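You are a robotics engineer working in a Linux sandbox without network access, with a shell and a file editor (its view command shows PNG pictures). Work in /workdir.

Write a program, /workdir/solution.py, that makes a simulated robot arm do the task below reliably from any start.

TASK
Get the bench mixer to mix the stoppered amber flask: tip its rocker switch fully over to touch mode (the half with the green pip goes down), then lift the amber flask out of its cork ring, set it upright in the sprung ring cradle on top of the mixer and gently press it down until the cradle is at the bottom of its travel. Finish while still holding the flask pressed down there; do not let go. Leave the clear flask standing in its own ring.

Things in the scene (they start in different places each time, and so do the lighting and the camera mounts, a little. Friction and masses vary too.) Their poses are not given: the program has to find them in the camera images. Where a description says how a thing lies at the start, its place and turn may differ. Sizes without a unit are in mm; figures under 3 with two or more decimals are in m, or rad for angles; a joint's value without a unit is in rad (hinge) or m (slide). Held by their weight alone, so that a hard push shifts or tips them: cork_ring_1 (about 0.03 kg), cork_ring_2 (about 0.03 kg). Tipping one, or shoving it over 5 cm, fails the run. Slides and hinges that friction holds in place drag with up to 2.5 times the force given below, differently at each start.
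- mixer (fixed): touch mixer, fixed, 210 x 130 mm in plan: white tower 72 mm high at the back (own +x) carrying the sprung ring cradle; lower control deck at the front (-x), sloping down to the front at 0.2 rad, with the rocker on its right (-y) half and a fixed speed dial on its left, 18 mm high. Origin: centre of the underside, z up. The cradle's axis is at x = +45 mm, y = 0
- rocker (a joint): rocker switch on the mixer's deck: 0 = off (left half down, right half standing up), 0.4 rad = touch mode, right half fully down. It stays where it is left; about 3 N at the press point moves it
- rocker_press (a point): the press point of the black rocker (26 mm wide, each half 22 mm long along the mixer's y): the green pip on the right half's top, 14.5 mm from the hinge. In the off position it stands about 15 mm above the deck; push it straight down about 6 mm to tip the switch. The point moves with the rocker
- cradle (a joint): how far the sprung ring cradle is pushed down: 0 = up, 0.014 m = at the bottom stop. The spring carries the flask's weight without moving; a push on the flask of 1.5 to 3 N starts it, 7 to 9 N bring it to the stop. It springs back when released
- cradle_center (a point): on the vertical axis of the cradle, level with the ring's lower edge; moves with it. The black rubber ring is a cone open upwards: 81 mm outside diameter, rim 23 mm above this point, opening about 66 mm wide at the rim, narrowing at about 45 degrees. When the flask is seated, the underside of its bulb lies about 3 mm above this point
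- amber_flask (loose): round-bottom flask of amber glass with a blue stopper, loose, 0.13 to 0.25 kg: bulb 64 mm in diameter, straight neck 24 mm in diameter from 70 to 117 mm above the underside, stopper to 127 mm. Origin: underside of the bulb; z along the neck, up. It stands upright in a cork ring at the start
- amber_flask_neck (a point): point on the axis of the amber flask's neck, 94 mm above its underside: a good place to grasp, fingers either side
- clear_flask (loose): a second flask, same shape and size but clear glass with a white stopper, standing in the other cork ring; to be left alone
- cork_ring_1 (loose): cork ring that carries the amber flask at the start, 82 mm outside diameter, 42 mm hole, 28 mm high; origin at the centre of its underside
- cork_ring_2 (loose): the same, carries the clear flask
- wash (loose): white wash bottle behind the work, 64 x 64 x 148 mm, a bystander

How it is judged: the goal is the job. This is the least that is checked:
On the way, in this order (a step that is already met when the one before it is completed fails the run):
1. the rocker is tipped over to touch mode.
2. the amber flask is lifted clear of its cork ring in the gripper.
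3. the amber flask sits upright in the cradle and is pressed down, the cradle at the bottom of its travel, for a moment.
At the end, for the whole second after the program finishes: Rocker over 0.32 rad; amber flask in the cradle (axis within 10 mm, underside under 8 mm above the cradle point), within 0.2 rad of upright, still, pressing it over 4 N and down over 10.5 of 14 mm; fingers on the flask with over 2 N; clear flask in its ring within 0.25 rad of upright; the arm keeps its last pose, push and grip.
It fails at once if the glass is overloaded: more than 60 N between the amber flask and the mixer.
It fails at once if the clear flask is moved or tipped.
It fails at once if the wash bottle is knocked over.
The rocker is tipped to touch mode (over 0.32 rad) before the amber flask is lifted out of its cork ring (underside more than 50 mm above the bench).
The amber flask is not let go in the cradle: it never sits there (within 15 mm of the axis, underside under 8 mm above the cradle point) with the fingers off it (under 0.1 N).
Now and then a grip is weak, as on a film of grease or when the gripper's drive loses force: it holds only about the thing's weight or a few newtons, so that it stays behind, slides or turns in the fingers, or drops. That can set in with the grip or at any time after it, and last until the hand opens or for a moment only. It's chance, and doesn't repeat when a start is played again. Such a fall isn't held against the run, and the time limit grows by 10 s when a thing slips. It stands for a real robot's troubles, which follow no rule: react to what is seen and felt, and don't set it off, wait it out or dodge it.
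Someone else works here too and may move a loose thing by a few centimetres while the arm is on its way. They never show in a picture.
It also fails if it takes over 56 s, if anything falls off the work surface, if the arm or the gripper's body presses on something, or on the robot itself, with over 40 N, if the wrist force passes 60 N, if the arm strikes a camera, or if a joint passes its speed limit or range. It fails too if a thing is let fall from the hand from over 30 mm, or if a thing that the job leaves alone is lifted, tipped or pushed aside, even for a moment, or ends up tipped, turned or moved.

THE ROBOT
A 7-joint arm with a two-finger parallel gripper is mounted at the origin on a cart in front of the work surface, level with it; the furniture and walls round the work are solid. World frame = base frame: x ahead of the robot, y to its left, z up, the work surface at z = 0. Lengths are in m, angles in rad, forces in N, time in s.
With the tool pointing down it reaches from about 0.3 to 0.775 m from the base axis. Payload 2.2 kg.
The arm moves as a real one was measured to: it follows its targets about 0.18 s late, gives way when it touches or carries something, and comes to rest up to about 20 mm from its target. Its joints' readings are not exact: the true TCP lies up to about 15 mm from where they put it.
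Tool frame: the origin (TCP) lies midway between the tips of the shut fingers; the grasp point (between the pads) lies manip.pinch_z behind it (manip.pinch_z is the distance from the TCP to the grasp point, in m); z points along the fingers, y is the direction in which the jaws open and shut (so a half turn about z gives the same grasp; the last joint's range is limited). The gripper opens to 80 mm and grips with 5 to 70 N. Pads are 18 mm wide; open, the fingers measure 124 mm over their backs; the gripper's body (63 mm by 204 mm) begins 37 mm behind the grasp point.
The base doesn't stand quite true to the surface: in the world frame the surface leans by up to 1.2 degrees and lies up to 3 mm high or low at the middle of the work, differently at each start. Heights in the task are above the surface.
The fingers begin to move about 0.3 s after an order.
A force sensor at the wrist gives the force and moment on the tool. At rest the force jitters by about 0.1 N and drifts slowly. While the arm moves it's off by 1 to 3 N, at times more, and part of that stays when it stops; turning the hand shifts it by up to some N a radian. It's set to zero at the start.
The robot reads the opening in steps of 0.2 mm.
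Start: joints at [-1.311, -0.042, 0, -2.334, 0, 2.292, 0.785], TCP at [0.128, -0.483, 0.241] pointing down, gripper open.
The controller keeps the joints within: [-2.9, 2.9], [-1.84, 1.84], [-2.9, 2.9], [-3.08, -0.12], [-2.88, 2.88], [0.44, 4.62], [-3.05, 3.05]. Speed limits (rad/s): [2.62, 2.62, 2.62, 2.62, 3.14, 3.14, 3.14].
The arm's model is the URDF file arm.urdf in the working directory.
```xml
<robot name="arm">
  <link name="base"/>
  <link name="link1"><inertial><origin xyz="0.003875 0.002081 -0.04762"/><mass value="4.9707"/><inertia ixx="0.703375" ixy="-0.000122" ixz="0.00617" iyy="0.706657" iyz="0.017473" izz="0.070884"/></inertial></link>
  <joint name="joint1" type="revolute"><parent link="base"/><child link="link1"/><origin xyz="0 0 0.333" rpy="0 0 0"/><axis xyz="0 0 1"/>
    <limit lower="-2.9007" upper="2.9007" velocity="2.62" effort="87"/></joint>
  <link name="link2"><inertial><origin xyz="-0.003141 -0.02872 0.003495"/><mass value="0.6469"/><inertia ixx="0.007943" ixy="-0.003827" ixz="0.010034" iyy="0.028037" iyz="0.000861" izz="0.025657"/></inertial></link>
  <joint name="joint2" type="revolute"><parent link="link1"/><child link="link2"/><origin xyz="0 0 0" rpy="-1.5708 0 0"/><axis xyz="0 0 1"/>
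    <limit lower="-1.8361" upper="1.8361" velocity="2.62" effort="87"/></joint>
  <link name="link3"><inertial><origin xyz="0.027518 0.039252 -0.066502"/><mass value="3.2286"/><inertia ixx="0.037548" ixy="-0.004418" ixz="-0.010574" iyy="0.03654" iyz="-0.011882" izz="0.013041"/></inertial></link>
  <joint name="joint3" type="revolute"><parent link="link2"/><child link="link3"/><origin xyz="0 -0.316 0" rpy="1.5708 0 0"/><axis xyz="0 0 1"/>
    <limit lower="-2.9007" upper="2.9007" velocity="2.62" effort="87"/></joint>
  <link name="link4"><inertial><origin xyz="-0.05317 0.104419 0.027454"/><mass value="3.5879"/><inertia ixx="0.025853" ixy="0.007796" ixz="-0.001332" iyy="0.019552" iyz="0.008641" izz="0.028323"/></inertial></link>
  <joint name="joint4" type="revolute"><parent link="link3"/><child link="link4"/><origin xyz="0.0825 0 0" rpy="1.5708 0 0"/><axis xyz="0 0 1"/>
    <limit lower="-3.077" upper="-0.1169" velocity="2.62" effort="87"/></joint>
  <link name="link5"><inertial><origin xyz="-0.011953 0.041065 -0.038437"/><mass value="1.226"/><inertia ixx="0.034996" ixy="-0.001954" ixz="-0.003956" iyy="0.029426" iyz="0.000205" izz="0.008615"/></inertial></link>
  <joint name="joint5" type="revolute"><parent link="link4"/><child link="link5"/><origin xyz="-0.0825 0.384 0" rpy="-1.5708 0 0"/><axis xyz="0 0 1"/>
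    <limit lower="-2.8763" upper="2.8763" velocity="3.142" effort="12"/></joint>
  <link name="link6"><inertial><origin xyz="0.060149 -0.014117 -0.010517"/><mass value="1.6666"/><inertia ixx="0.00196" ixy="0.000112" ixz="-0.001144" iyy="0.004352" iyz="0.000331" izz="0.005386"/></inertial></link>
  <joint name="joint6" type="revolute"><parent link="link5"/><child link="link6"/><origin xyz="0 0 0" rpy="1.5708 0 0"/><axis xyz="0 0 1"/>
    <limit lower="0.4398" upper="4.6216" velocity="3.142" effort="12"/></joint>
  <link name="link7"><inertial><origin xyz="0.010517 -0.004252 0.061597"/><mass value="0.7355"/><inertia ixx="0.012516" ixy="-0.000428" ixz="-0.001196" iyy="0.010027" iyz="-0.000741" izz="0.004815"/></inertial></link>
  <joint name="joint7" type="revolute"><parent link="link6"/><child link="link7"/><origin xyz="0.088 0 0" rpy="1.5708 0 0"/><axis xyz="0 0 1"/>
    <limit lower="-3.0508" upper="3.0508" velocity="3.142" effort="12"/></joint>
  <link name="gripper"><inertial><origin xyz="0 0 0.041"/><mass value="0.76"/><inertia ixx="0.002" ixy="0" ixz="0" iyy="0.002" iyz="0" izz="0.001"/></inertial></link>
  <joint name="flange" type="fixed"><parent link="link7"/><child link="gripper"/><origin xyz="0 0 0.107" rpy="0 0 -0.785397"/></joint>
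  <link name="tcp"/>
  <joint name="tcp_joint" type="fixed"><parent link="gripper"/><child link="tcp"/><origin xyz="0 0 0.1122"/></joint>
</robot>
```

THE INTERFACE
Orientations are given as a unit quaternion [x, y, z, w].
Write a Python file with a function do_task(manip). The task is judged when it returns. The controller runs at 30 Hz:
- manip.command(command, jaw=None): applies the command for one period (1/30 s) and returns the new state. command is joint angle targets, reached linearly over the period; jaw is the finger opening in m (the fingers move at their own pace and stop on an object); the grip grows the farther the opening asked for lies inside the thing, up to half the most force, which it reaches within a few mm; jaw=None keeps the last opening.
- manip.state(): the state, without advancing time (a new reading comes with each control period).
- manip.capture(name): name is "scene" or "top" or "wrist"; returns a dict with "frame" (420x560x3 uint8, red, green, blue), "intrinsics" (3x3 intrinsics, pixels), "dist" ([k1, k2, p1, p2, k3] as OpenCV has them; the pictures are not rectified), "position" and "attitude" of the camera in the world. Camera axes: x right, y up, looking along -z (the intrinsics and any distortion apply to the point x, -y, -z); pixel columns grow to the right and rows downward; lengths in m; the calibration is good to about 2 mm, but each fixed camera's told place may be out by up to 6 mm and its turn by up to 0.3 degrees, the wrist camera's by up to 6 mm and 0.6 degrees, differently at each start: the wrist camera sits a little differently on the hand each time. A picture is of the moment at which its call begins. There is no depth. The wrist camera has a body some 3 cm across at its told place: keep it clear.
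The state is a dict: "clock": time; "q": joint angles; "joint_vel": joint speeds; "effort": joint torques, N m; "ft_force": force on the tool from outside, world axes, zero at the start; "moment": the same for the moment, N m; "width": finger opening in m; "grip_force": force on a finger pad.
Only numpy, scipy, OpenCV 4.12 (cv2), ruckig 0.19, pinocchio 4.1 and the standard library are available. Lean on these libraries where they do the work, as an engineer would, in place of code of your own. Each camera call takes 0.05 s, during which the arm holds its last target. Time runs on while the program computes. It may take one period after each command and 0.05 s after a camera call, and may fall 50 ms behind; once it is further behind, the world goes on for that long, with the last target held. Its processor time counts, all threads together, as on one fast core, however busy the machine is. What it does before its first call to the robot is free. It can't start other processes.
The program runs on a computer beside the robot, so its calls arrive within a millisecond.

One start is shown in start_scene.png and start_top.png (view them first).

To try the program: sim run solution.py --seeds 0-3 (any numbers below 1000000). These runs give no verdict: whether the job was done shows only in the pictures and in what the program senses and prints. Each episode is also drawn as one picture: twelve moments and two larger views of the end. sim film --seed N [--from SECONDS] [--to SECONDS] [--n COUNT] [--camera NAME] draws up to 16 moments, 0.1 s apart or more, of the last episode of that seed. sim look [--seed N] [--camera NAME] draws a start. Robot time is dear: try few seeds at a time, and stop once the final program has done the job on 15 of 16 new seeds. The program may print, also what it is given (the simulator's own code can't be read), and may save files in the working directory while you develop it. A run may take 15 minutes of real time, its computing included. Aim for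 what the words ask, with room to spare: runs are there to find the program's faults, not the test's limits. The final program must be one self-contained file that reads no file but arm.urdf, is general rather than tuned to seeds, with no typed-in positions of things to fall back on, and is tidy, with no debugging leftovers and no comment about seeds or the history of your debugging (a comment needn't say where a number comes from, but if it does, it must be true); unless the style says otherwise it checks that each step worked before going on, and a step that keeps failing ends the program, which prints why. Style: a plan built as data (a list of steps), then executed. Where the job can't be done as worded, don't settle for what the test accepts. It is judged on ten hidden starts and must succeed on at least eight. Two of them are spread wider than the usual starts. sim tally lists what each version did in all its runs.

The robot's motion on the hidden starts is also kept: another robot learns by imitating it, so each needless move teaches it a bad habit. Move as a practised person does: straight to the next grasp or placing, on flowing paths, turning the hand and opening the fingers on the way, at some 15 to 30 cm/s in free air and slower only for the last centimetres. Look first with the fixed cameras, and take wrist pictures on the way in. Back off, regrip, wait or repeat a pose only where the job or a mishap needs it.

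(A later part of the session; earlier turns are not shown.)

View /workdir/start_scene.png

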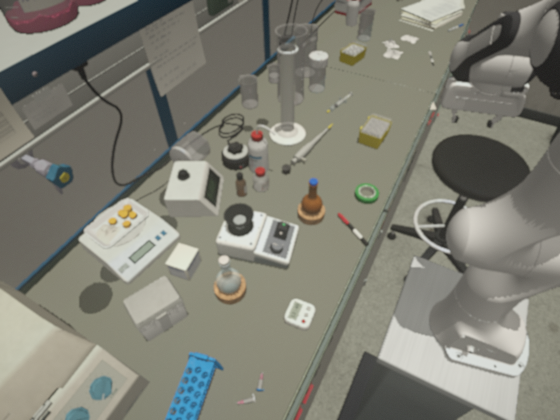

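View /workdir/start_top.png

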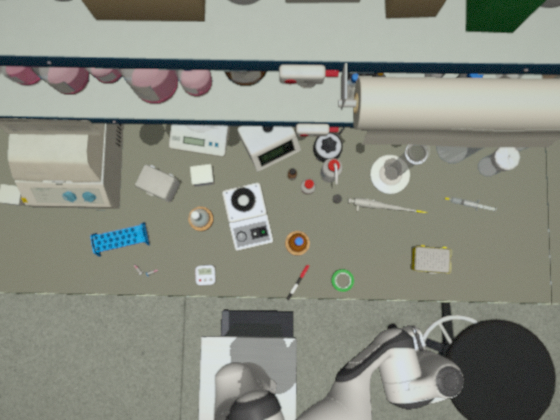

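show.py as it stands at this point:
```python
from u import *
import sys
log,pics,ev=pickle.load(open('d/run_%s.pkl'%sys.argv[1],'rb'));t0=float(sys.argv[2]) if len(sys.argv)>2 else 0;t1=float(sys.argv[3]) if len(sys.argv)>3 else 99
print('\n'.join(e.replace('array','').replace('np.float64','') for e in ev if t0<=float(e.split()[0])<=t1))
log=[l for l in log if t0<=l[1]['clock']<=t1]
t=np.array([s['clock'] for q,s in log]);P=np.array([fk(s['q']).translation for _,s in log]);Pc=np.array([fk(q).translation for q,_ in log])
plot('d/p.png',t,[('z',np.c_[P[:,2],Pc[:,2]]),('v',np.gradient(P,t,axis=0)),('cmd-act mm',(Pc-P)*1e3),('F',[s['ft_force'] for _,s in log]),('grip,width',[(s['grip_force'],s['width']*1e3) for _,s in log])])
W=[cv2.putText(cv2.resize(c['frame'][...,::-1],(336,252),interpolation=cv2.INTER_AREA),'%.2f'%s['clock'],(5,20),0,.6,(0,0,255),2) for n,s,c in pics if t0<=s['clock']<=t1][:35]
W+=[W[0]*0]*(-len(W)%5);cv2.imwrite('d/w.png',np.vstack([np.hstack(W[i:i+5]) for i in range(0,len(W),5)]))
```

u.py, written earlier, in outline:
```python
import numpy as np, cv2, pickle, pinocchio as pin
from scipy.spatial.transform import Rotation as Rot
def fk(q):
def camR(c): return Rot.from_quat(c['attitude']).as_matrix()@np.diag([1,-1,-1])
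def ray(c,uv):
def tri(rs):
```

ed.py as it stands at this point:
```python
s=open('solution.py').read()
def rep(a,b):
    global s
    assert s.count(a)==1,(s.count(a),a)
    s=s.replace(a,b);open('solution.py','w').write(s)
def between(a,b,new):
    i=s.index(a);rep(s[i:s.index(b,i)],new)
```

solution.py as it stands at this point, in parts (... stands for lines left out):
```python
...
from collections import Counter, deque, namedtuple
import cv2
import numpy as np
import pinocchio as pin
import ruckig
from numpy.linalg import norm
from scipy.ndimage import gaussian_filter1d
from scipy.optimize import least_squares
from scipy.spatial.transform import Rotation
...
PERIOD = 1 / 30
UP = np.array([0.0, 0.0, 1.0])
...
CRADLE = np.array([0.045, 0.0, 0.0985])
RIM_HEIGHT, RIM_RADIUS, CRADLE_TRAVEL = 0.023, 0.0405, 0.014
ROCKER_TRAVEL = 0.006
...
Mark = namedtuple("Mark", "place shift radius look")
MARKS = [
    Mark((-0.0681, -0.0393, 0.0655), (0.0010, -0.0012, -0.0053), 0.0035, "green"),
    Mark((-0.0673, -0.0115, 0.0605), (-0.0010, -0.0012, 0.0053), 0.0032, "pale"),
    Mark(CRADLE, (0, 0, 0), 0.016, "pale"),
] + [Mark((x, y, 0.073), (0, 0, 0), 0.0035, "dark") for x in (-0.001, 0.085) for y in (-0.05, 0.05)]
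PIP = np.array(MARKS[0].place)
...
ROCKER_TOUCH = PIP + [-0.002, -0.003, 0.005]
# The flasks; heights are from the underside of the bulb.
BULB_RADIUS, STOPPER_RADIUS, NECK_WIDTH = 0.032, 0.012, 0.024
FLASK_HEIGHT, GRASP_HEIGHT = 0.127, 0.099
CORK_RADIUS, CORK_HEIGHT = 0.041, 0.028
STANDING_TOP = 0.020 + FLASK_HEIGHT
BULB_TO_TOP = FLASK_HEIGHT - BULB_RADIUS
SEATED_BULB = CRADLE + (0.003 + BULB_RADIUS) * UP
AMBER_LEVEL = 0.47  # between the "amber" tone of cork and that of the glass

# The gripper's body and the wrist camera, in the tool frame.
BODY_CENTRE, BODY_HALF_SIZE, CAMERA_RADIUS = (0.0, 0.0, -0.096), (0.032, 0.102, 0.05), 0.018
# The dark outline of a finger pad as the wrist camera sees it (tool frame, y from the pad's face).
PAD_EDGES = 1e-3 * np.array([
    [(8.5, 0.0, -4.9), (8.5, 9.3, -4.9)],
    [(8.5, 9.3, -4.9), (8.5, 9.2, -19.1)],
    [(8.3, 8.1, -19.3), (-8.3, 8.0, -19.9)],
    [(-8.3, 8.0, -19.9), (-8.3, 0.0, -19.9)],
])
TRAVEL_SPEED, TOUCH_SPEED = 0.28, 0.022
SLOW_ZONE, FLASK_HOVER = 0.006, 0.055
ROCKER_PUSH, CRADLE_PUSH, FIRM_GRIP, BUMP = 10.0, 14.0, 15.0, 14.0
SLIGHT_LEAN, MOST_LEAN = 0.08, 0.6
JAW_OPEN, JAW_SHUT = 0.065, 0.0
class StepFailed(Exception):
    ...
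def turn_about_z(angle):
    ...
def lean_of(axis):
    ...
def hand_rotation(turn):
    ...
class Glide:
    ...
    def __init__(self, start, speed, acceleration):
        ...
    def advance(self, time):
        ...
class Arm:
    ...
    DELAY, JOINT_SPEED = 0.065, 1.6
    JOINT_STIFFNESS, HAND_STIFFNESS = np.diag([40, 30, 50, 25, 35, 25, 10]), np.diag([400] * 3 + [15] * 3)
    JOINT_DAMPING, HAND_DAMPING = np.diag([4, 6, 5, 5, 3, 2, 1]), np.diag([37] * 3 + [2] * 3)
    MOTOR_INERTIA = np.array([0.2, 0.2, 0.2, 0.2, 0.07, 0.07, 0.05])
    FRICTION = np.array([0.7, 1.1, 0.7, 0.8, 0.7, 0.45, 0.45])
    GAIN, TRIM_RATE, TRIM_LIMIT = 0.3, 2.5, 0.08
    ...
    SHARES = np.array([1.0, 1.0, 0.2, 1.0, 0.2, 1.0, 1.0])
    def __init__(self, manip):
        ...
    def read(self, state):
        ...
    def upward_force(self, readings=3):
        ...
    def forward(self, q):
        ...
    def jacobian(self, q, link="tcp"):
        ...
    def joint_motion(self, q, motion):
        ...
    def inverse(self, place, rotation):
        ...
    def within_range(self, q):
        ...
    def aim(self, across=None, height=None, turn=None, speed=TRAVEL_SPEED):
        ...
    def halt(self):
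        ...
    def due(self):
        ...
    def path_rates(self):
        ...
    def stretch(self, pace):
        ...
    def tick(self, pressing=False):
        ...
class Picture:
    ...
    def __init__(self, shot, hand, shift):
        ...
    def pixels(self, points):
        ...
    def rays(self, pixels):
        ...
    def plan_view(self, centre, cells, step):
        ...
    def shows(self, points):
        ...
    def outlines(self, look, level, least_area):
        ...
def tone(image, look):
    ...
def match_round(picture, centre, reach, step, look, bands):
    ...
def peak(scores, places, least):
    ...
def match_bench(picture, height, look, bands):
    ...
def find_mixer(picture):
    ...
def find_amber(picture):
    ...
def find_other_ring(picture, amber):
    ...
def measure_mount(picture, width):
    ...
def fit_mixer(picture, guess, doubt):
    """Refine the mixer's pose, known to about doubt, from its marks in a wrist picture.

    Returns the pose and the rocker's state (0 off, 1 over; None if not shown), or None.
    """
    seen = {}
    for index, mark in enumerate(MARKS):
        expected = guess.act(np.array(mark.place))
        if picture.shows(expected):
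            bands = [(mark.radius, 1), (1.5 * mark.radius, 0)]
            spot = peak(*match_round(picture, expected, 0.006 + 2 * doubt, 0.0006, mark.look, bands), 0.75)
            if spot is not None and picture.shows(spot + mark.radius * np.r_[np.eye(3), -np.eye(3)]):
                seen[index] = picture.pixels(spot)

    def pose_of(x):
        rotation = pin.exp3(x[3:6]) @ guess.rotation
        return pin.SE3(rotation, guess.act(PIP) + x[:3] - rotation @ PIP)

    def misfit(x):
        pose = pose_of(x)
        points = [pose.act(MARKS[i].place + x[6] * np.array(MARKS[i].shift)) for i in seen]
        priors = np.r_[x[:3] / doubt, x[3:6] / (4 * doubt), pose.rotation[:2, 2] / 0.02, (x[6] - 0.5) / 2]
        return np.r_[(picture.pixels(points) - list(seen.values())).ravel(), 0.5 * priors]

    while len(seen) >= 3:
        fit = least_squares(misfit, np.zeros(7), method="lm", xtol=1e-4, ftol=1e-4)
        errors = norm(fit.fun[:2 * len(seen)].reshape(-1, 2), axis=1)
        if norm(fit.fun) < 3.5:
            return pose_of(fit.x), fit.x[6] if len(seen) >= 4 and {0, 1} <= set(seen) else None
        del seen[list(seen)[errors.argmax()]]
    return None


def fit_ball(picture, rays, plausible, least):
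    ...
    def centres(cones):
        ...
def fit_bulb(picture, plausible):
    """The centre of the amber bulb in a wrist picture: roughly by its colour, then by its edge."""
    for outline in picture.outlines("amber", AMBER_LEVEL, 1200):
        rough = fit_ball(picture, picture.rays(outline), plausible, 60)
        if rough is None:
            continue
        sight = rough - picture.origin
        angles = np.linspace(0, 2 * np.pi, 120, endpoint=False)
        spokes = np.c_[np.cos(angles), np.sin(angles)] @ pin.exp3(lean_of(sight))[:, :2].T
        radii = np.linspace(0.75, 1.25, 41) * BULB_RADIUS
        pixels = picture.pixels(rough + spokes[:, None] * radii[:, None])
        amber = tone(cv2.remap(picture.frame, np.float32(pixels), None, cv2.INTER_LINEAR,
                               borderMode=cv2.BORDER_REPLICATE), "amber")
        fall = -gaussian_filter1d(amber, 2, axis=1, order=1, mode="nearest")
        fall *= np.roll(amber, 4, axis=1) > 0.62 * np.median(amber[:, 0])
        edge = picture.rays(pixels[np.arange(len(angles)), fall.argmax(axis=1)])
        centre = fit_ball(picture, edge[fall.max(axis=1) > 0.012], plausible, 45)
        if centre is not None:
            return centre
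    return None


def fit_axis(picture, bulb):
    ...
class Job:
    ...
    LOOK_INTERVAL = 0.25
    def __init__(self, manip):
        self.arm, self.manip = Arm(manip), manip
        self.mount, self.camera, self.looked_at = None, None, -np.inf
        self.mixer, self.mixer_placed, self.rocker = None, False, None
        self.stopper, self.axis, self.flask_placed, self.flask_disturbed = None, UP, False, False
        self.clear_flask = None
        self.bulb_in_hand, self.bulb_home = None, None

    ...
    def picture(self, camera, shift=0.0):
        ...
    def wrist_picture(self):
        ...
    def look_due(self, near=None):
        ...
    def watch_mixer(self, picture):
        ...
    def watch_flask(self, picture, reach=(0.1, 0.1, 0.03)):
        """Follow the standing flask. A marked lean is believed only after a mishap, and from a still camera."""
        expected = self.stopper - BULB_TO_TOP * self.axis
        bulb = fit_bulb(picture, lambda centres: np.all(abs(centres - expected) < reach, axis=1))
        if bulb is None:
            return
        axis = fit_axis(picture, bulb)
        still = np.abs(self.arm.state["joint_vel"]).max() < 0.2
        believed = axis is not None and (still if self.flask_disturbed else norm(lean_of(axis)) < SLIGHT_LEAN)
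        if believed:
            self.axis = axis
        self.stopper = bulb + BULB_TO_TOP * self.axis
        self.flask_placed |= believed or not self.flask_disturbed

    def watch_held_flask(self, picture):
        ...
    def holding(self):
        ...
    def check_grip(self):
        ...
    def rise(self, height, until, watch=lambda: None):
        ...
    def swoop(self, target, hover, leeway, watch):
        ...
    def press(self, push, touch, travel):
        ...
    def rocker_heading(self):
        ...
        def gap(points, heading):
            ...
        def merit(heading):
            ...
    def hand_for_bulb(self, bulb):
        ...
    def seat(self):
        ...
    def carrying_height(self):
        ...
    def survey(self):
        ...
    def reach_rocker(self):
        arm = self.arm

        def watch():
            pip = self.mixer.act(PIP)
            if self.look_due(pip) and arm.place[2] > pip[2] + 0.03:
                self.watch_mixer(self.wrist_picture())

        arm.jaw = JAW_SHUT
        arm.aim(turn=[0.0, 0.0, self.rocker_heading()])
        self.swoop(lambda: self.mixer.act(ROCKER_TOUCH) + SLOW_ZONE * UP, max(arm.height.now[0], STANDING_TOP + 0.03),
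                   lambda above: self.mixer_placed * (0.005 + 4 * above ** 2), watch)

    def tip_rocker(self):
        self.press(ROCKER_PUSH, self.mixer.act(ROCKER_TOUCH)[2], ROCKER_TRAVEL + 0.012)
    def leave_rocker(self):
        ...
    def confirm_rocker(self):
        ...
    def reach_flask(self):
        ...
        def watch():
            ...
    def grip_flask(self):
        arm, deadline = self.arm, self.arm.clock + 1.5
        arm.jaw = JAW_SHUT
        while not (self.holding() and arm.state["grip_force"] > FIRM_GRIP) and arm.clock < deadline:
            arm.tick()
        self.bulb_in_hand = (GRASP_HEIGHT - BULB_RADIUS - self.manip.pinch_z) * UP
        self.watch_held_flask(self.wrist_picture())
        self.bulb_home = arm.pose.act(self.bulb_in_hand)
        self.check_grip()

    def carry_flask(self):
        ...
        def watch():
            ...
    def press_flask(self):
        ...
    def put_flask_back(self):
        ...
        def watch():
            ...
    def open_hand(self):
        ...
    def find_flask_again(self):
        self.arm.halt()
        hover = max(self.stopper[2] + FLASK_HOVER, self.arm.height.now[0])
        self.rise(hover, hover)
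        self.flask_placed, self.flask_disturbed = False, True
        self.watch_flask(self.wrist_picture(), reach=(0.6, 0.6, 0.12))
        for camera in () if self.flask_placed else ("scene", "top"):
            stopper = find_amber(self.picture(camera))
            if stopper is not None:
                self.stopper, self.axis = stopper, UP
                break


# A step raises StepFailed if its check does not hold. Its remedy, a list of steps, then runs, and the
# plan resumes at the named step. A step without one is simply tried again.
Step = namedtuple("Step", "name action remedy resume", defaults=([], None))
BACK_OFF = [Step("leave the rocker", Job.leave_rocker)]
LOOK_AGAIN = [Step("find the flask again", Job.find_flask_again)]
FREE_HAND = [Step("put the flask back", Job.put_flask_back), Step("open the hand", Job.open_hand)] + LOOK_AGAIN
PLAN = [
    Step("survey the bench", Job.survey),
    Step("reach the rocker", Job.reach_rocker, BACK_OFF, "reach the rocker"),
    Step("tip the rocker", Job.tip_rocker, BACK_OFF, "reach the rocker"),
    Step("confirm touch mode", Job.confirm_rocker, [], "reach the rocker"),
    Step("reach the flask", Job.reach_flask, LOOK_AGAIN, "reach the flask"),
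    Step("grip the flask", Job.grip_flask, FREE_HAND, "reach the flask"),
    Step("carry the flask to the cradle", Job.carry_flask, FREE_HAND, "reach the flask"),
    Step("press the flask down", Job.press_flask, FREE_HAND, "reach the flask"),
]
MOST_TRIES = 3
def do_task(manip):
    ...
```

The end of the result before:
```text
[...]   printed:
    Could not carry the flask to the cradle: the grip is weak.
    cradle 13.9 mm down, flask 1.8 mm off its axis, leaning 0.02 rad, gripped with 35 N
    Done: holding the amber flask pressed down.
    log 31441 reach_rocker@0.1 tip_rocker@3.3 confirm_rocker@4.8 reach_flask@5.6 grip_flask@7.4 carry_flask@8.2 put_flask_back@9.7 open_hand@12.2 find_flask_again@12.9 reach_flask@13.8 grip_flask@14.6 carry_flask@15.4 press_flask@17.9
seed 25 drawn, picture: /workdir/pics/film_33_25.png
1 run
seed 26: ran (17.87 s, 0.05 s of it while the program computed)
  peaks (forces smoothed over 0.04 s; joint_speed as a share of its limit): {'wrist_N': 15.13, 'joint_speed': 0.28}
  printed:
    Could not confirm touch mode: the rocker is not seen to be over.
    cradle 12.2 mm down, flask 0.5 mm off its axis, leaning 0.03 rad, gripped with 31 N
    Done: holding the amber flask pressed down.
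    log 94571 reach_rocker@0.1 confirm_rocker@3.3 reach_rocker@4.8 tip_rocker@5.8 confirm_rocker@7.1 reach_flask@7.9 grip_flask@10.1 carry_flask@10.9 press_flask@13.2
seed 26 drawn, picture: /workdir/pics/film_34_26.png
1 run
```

```bash
cd /workdir; python3 show.py 94571 8 18; cp d/p.png d/p1.png; python3 show.py 19453 8 12 >/dev/null; cp d/w.png d/w1.png;python3 show.py 59680 8 13 >/dev/null; cp d/w.png d/w2.png; python3 show.py 86581 2 3.2 >/dev/null; cp d/w.png d/w3.png; python3 show.py 94571 9.5 11.2 >/dev/null; python3 - <<'E'
from u import *
import solution as S,glob
cv2.imwrite('d/w.png',np.vstack([cv2.imread('d/w%s.png'%i) for i in (1,2,3,'')]))
for f in glob.glob('d/run*')+glob.glob('d/old/run*'):
    log,pics,ev=pickle.load(open(f,'rb'));A=[]
    for n,s,c in pics:
        if n=='wrist' and s['grip_force']>20: A.append(np.median(S.tone(c['frame'],'amber')[205:235,260:330]))
    if A:
        g=[c for n,s,c in pics if s['grip_force']>20][0];a=S.tone(g['frame'],'amber')[130:200,250:340];a=a[(a>.15)&(a<.47)]
        print(f,'%.2f %.2f cork %.2f'%(min(A),max(A),np.percentile(a,80)),'grip',min(s['grip_force'] for _,s in log[-30:]))
E
```

View /workdir/d/w.png

View /workdir/d/p1.png

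```text
8.92 fit_bulb [0.5756 0.1799 0.0458] 5ms
9.20 fit_bulb [0.5775 0.1765 0.0315] 3ms
9.48 fit_bulb [0.5746 0.172  0.052 ] 3ms
9.77 fit_bulb [0.5735 0.1716 0.0514] 7ms
10.10 == grip_flask [0.5752 0.1744 0.1122] [-0.     -0.      0.0466]
10.92 fit_bulb [0.5726 0.1725 0.054 ] 3ms
10.92 == carry_flask [0.5734 0.1726 0.1078] [-0.     -0.      0.0466]
11.20 fit_bulb [0.5719 0.1722 0.0602] 6ms
11.20 fit_mixer None 0ms
11.48 fit_bulb [0.5695 0.1698 0.1067] 5ms
11.48 fit_mixer None 0ms
11.77 fit_bulb [0.5665 0.1602 0.1705] 3ms
11.77 fit_mixer None 0ms
12.05 fit_bulb [0.5684 0.1097 0.1963] 4ms
12.05 fit_mixer (([ 0.4596, -0.1192,  0.072 ]), ([ 0.5655, -0.0645,  0.1068]), ([-0.0035, -0.0184,  0.1394]), None) 7ms
12.33 fit_bulb [0.5662 0.031  0.1962] 5ms
12.33 fit_mixer None 1ms
12.62 fit_bulb [ 0.5643 -0.0378  0.1964] 5ms
12.62 fit_mixer (([ 0.4581, -0.122 ,  0.0708]), ([ 0.5643, -0.0672,  0.1047]), ([-0.0043, -0.01  ,  0.1404]), None) 7ms
12.90 fit_bulb [ 0.5654 -0.0667  0.189 ] 6ms
12.90 fit_mixer None 5ms
13.18 fit_bulb [ 0.5649 -0.0672  0.1528] 5ms
13.18 fit_mixer None 5ms
13.22 == press_flask [ 0.5652 -0.0674  0.2004] [0.     0.     0.0466]
15.47 fit_bulb [ 0.5637 -0.0667  0.1275] 5ms
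15.47 end
d/run_59680.pkl 0.59 0.63 cork 0.29 grip 34.996353465367065
d/run_6966.pkl 0.47 0.53 cork 0.32 grip 34.81697704643011
d/run_19453.pkl 0.61 0.66 cork 0.30 grip 34.46949955075979
d/run_31441.pkl 0.55 0.61 cork 0.33 grip 35.04329129762482
d/run_21817.pkl 0.53 0.57 cork 0.31 grip 34.98867094516754
d/run_40438.pkl 0.57 0.63 cork 0.30 grip 35.02089714864269
d/run_94571.pkl 0.55 0.58 cork 0.29 grip 31.433959007263184
d/run_86581.pkl 0.51 0.56 cork 0.33 grip 34.99840557575226
d/old/run_65998.pkl 0.57 0.62 cork 0.29 grip 34.78643839247525
d/old/run_6966.pkl 0.46 0.53 cork 0.32 grip 34.85808480530977
d/old/run_43757.pkl 0.57 0.70 cork 0.36 grip 34.99515116214752
d/old/run_69074.pkl 0.59 0.59 cork 0.32 grip 34.98438424799133
d/old/run_49710.pkl 0.54 0.59 cork 0.28 grip 34.958438377361745
d/old/run_99876.pkl 0.57 0.62 cork 0.30 grip 34.985421202291036
d/old/run_49372.pkl 0.56 0.63 cork 0.33 grip 35.001622438430786
d/old/run_38347.pkl 0.59 0.64 cork 0.28 grip 34.98983288149475
d/old/run_89125.pkl 0.60 0.66 cork 0.31 grip 35.009713768959045
d/old/run_13854.pkl 0.54 0.60 cork 0.31 grip 34.94583861789579
d/old/run_30135.pkl 0.56 0.61 cork 0.33 grip 35.01410360913724
d/old/run_21817.pkl 0.50 0.57 cork 0.32 grip 35.03596776929044
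d/old/run_21670.pkl 0.64 0.72 cork 0.34 grip 34.99990940093994
d/old/run_19128.pkl 0.56 0.61 cork 0.32 grip 34.8583775293082
d/old/run_69636.pkl 0.54 0.64 cork 0.34 grip 34.99909222126007
d/old/run_75526.pkl 0.58 0.62 cork 0.29 grip 35.024413774235654
d/old/run_40438.pkl 0.55 0.63 cork 0.30 grip 34.91689642891288
d/old/run_52483.pkl 0.51 0.57 cork 0.31 grip 34.810658153146505
```

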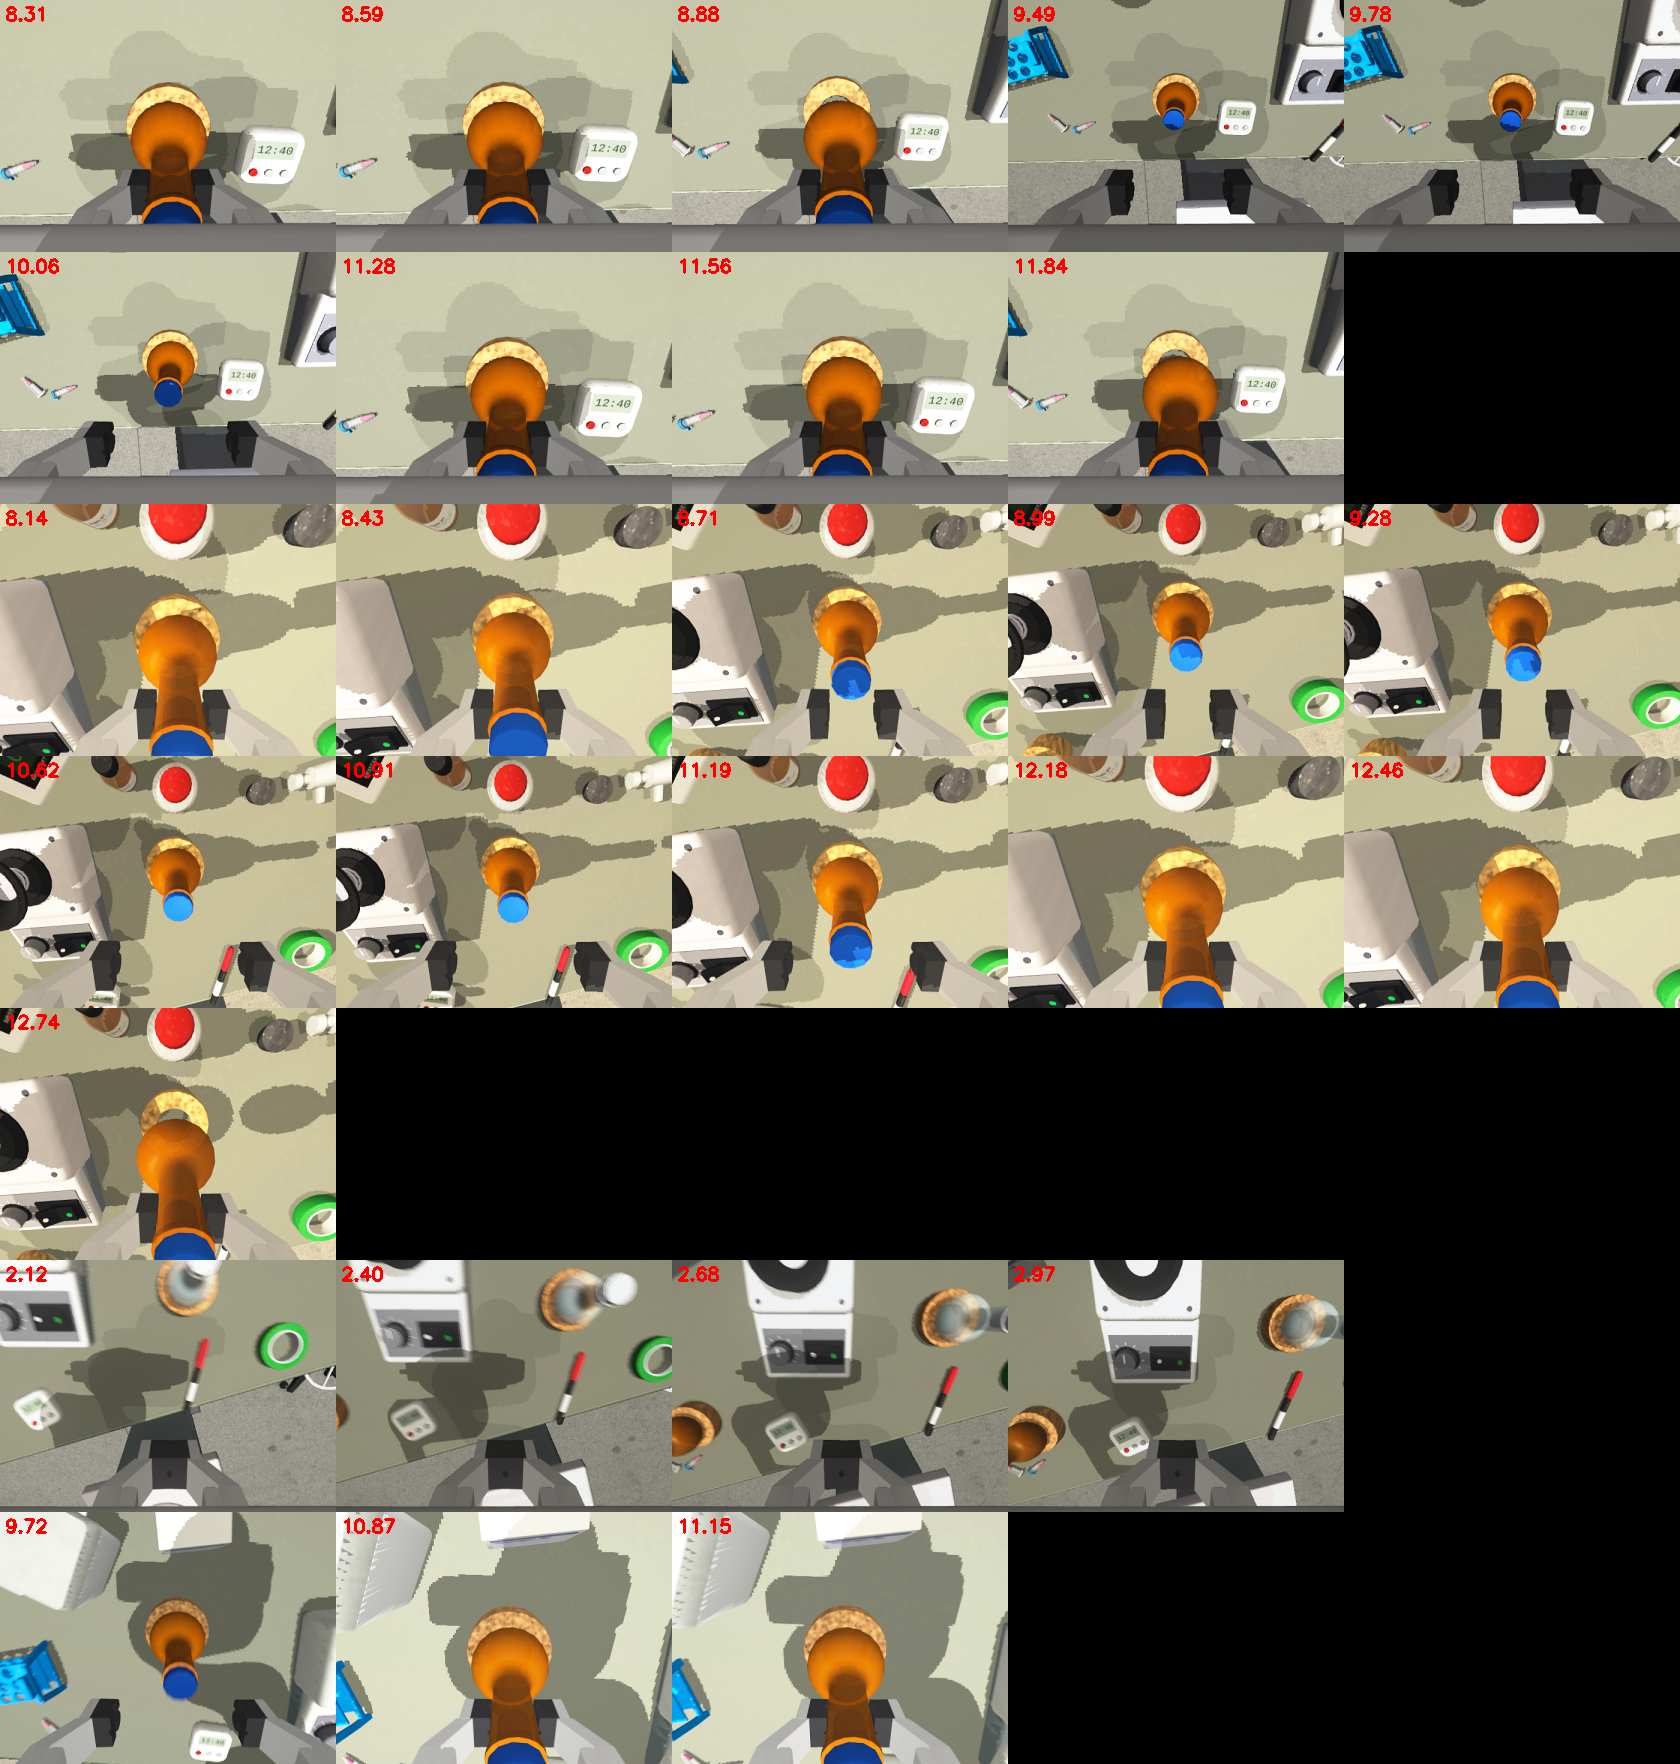

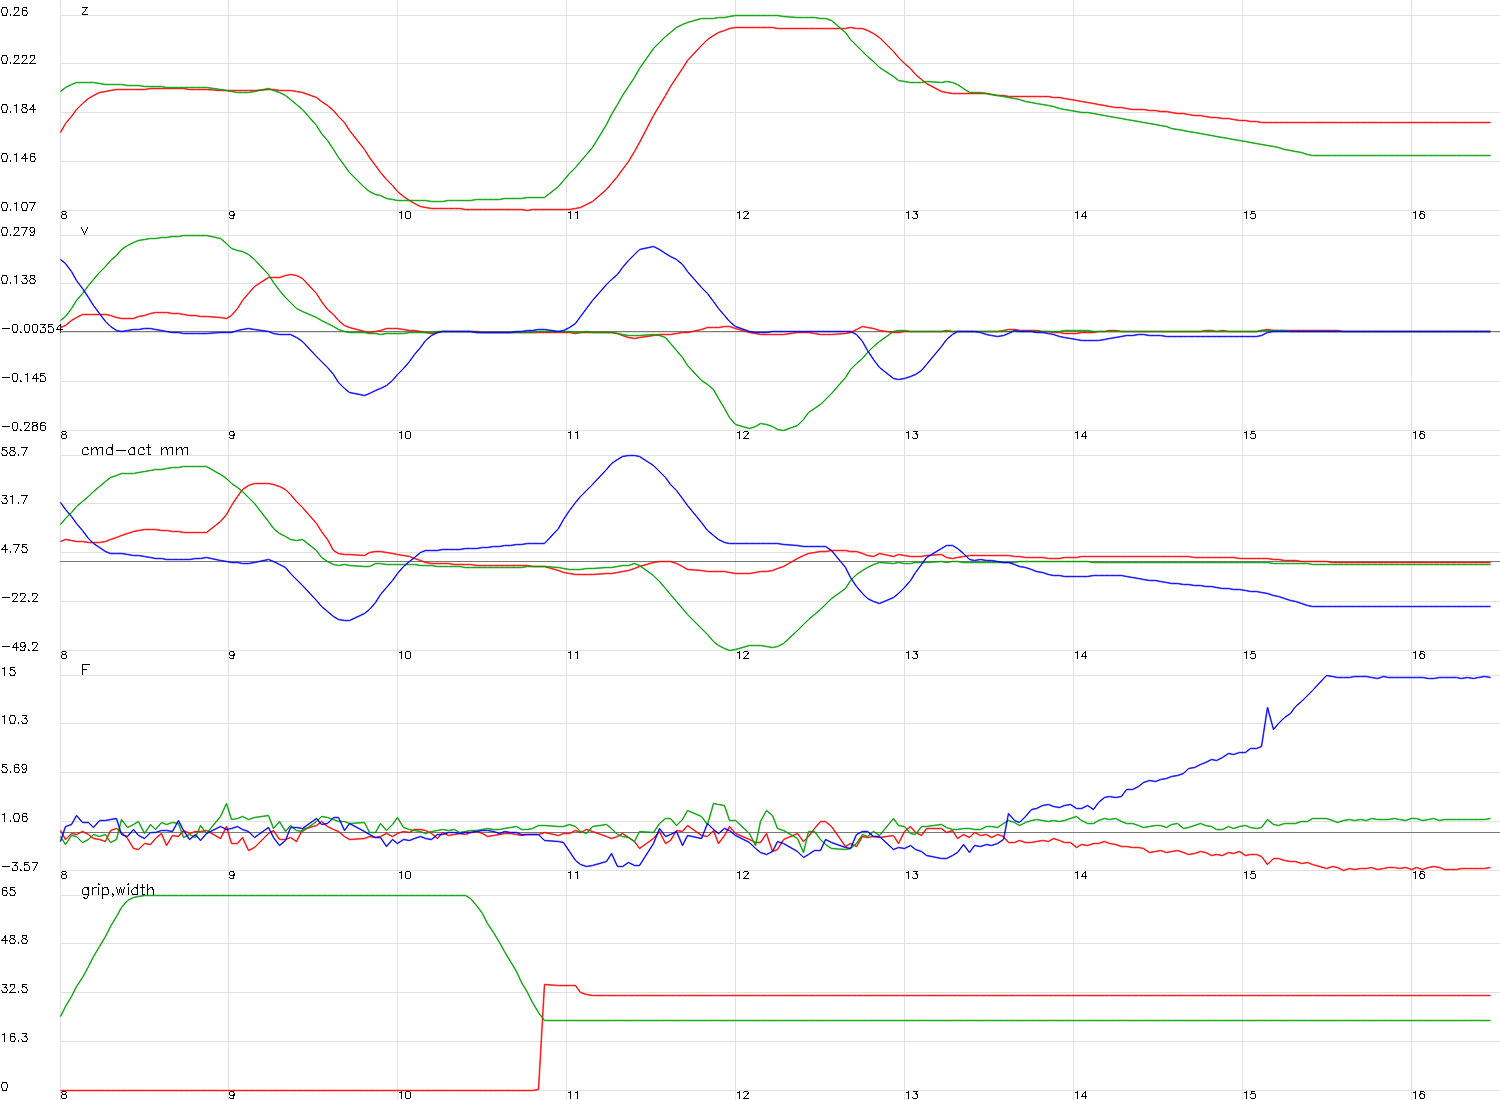

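```bash
cd /workdir; python3 - <<'E'
from ed import *
rep('AMBER_LEVEL = 0.47  # between the "amber" tone of cork and that of the glass','AMBER_LEVELS = (0.46, 0.39)  # between the "amber" tones of cork and of the glass, in warm and in cool light')
rep('''    for outline in picture.outlines("amber", AMBER_LEVEL, 1200):
''','''    for outline in (outline for level in AMBER_LEVELS for outline in picture.outlines("amber", level, 1200)):
''')
rep('mark.look, bands), 0.75)','mark.look, bands), 0.65)')
rep('''        axis = fit_axis(picture, bulb)
''','''        # The distance comes from the bulb's size and is less sure than the direction.
        self.bulb_heights.append(bulb[2])
        sight = bulb - picture.origin
        bulb = picture.origin + sight * (np.median(self.bulb_heights) - picture.origin[2]) / sight[2]
        axis = fit_axis(picture, bulb)
''')
rep('''        self.clear_flask = None
''','''        self.bulb_heights = deque([STANDING_TOP - BULB_TO_TOP], maxlen=3)
        self.clear_flask = None
''')
rep('''False, True
''','''False, True
        self.bulb_heights.clear()
''')
rep('''        arm.jaw = JAW_SHUT
        arm.aim(turn=''','''        self.mixer_placed, arm.jaw = False, JAW_SHUT
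        arm.aim(turn=''')
E
cat > t4.py <<'E'
from u import *
import solution as S,glob
for f in glob.glob('d/run*')+glob.glob('d/old/run*'):
    log,pics,ev=pickle.load(open(f,'rb'));mt=S.measure_mount(S.Picture(pics[1][2],fk(pics[1][1]['q']),0),.08)
    m=S.find_mixer(S.Picture(pics[0][2],None,0));pl=0;o=[];miss=0
    for n,s,c in pics[2:-3]:
        T=fk(s['q']);p=S.Picture(c,T,T.rotation@mt)
        if s['grip_force']>20: miss+=S.fit_bulb(p,lambda c:np.linalg.norm(c-T.translation,axis=1)<.115) is None
        if s['clock']<5.9 or s['grip_force']>20:
            r=S.fit_mixer(p,m,.003 if pl else .015)
            if r: o.append('%.0f%s'%(1e3*np.linalg.norm(r[0].act(S.CRADLE)-m.act(S.CRADLE)),'' if r[1] is None else '(%.1f)'%r[1]));m=r[0];pl=1
            else: o.append('-')
    print(f[-9:-4],miss,*o)
E
python3 t4.py
cat >> inj.txt <<'E'
if MODE==6:
    MODE=3
    def _pb(j): j.arm.aim(turn=[.3,-.25,j.arm.turn.goal[2]]);Job.put_flask_back(j)
    FREE_HAND[0]=Step("put the flask back",_pb)
if MODE==7:
    def _pf(j): j.arm.jaw=.0236;Job.press_flask(j)
    PLAN[-1]=PLAN[-1]._replace(action=_pf)
E
sed -i 's/jaw=.0239/jaw=.034 if t<s.t0+2.6 else 0./' inj.txt
for m in 5 6 7; do (cat solution.py wrap.txt; echo "MODE=$m"; cat inj.txt) > inj.py; sim run inj.py --seeds $((22+m)); done
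```

```text
59680 0 10 2(-0.0) 1(-0.0) 2(-0.0) 1(1.0) - - 5(0.8) 4(0.9) 2(1.0) 3 2 0
_6966 0 - 12(-0.1) 1(-0.2) 1(-0.1) 2(-0.1) 0(1.0) - - - - - 8(0.8) 4(1.0) 2(1.0) 2 -
19453 0 - - 24(-0.1) 0(-0.1) 1(-0.1) 2(-0.1) 0(0.9) - - - - - - 6 4(1.0) 2(1.0) 2 1
31441 0 - 18(0.0) 1(0.0) 1(-0.0) 2(-0.0) 0(1.0) - - - - 7(0.9) 2(0.9) 2(1.0) 1 1 2(1.0) 2(1.0) 2 - - - - - - - 2(1.0) 2(1.0) 2(1.0) 2 1
21817 0 - 12 1(-0.0) 2(-0.0) 2 2 1(0.9) - - - 7 2(1.0) 3(1.1) - 4 1
40438 0 11 2(-0.0) 2(-0.1) 2(-0.0) 1(1.0) 4(1.0) - - - - - 2(1.0) 2(1.0) 2 1(1.0)
94571 0 - - 20(0.0) 2(-0.0) 3(-0.0) 2(0.0) 5(0.0) 1(0.0) 1(0.0) 2(0.0) 1(0.0) 0(-0.0) 0(0.0) 0(-0.0) 3(0.0) 2(0.1) - - - - 7(0.9) 4(0.9) 5 - 4
86581 0 - 17(0.1) 1(0.0) 2(0.1) 2(0.1) 2(0.1) 6(1.0) - - - - - 7(1.0) 2(1.0) 1 3(1.0) 1
65998 0 17 3(0.0) 1(0.0) 2(0.1) 3(0.1) 3(0.1) 5(1.0) - - - - 9(1.0) 1(1.0) 0 3 1
_6966 0 9(-0.1) 3(-0.1) 3(-0.1) 1(-0.1) 0(0.9) - - - - - 9 3(1.0) 2 1 -
43757 0 - 23 2(-0.1) 2(-0.1) 2 1 1(1.0) - - - 4 6 4 - 5(1.0) 1(1.0)
69074 0 - 16 3(0.0) 1(-0.0) 1(-0.0) 1 - -
49710 0 13(0.0) 1(-0.1) 2(-0.0) 2(-0.0) 1(1.0) 4(0.9) - - - 6 2(0.9) 3 1(1.0) 1 1
99876 0 - 12 2(0.0) 2(0.0) 1 2(1.0) - - - - 6(1.0) 3 3(0.9) 3(1.0) 1
49372 0 18 2(-0.1) 2(-0.1) 2(-0.1) 1(0.9) 2(1.0) 3(0.9) - 4 1(1.0) 2(1.0) 1(1.0) 2(1.0) 1 1
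38347 0 10(0.0) 3(0.0) 2(-0.0) 2(-0.0) 1(1.0) 6(1.0) - - - - 6(1.0) 3(1.0) 3(1.0) 2 1
89125 0 21 2(-0.0) 1(-0.1) 2(-0.1) 3(-0.0) 3(-0.0) - - - - - 10(0.9) 2 - 4
13854 0 - 12 2(-0.1) 1(-0.0) 2(0.0) 0(0.9) 2(0.9) - - - - 4(0.9) 1 1(1.0) 1
30135 0 16 2(-0.1) 1(-0.1) 1(-0.1) 1(0.9) - - - 5 3(0.9) 1(0.9) - 3
21817 0 - 12 2(-0.1) 1(-0.0) 1 - - - - 8 - 7(1.1) 1(0.9) 1(1.0)
21670 0 - 13(-0.0) 1(-0.0) 2(-0.0) 2(0.0) 2(1.0) - - - 5 2(0.9) 2(1.0) 2 2
19128 0 - 12 4(-0.1) 2(-0.1) 2(-0.1) - - 1(1.0) 3(1.0) 3(1.0) -
69636 0 19(0.1) 2(0.1) 2(0.0) 2(0.0) 3(1.0) 3(1.0) 4(1.0) - - 3(1.0) 4(1.0) 4(1.0) 3 1(1.0) 0
75526 0 15 2(0.1) 1(0.1) 2(0.1) 1(1.0) - - - - 6 2(1.0) 2(0.9) 2(0.9) 2
40438 0 10(-0.0) 4(0.0) 2(-0.0) 2(-0.0) 1(0.9) 4(1.0) - - - - - 2(1.0) 3(1.0) 2(1.0) 1(1.0) 0(1.0) 0(1.0) 2(1.0) 3(1.0) - - - - - - - - - 0(1.0) 3(1.0) 2(1.0) 1(1.0) 0(1.0) 1(1.0) 2(1.0) 3(1.0) - - - - - - - - - 0(1.0) 3(1.0) 2(1.0) 1(1.0)
52483 0 - 19 2(-0.2) 1(-0.1) 1 0 1(0.9) 1(0.9) - - - 6 3(0.9) 2(1.0) 2(1.0) 1(0.9)
86581 0 14 3(0.1) 1(0.1) 2(0.1) 2(0.1) 2(0.1) 6(1.0)
seed 27: ran (31.61 s, 0.17 s of it while the program computed)
  peaks (forces smoothed over 0.04 s; joint_speed as a share of its limit): {'wrist_N': 10.41, 'joint_speed': 0.29}
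  printed:
    Could not carry the flask to the cradle: the grip is weak.
    Could not put the flask back: the flask has left the fingers.
    Could not reach the flask: the wrist camera does not show the place to go to.
    Could not reach the flask: the wrist camera does not show the place to go to.
    Could not reach the flask: the wrist camera does not show the place to go to.
    Giving up after 3 tries.
    log 9475 reach_rocker@0.1 tip_rocker@3.1 confirm_rocker@4.4 reach_flask@5.2 grip_flask@7.5 carry_flask@8.3 put_flask_back@10.1 open_hand@10.2 reach_flask@10.8
seed 27 drawn, picture: /workdir/pics/film_35_27.png
1 run
seed 28: ran (27.72 s, 0.05 s of it while the program computed)
  peaks (forces smoothed over 0.04 s; joint_speed as a share of its limit): {'wrist_N': 15.95, 'joint_speed': 0.38}
  printed:
    Could not carry the flask to the cradle: the grip is weak.
    Could not carry the flask to the cradle: the grip is weak.
    cradle 13.1 mm down, flask 0.9 mm off its axis, leaning 0.02 rad, gripped with 35 N
    Done: holding the amber flask pressed down.
    log 75422 reach_rocker@0.1 tip_rocker@3.4 confirm_rocker@4.7 reach_flask@5.5 grip_flask@7.7 carry_flask@8.5 _pb@10.0 open_hand@12.7 find_flask_again@13.3 reach_flask@14.3 grip_flask@15.1 carry_flask@15.9 _pb@16.1 open_hand@17.1 find_flask_again@17.7 reach_flask@18.6 grip_flask@19.3 carry_flask@20.1 press_flask@23.0
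seed 28 drawn, picture: /workdir/pics/film_36_28.png
1 run
seed 29: ran (14.45 s, 0.05 s of it while the program computed)
  peaks (forces smoothed over 0.04 s; joint_speed as a share of its limit): {'wrist_N': 15.31, 'joint_speed': 0.31}
  printed:
    cradle 10.7 mm down, flask 0.7 mm off its axis, leaning 0.02 rad, gripped with 9 N
    Done: holding the amber flask pressed down.
    log 31410 reach_rocker@0.1 tip_rocker@3.2 confirm_rocker@4.5 reach_flask@5.2 grip_flask@7.0 carry_flask@7.9 _pf@10.1
seed 29 drawn, picture: /workdir/pics/film_37_29.png
1 run
```

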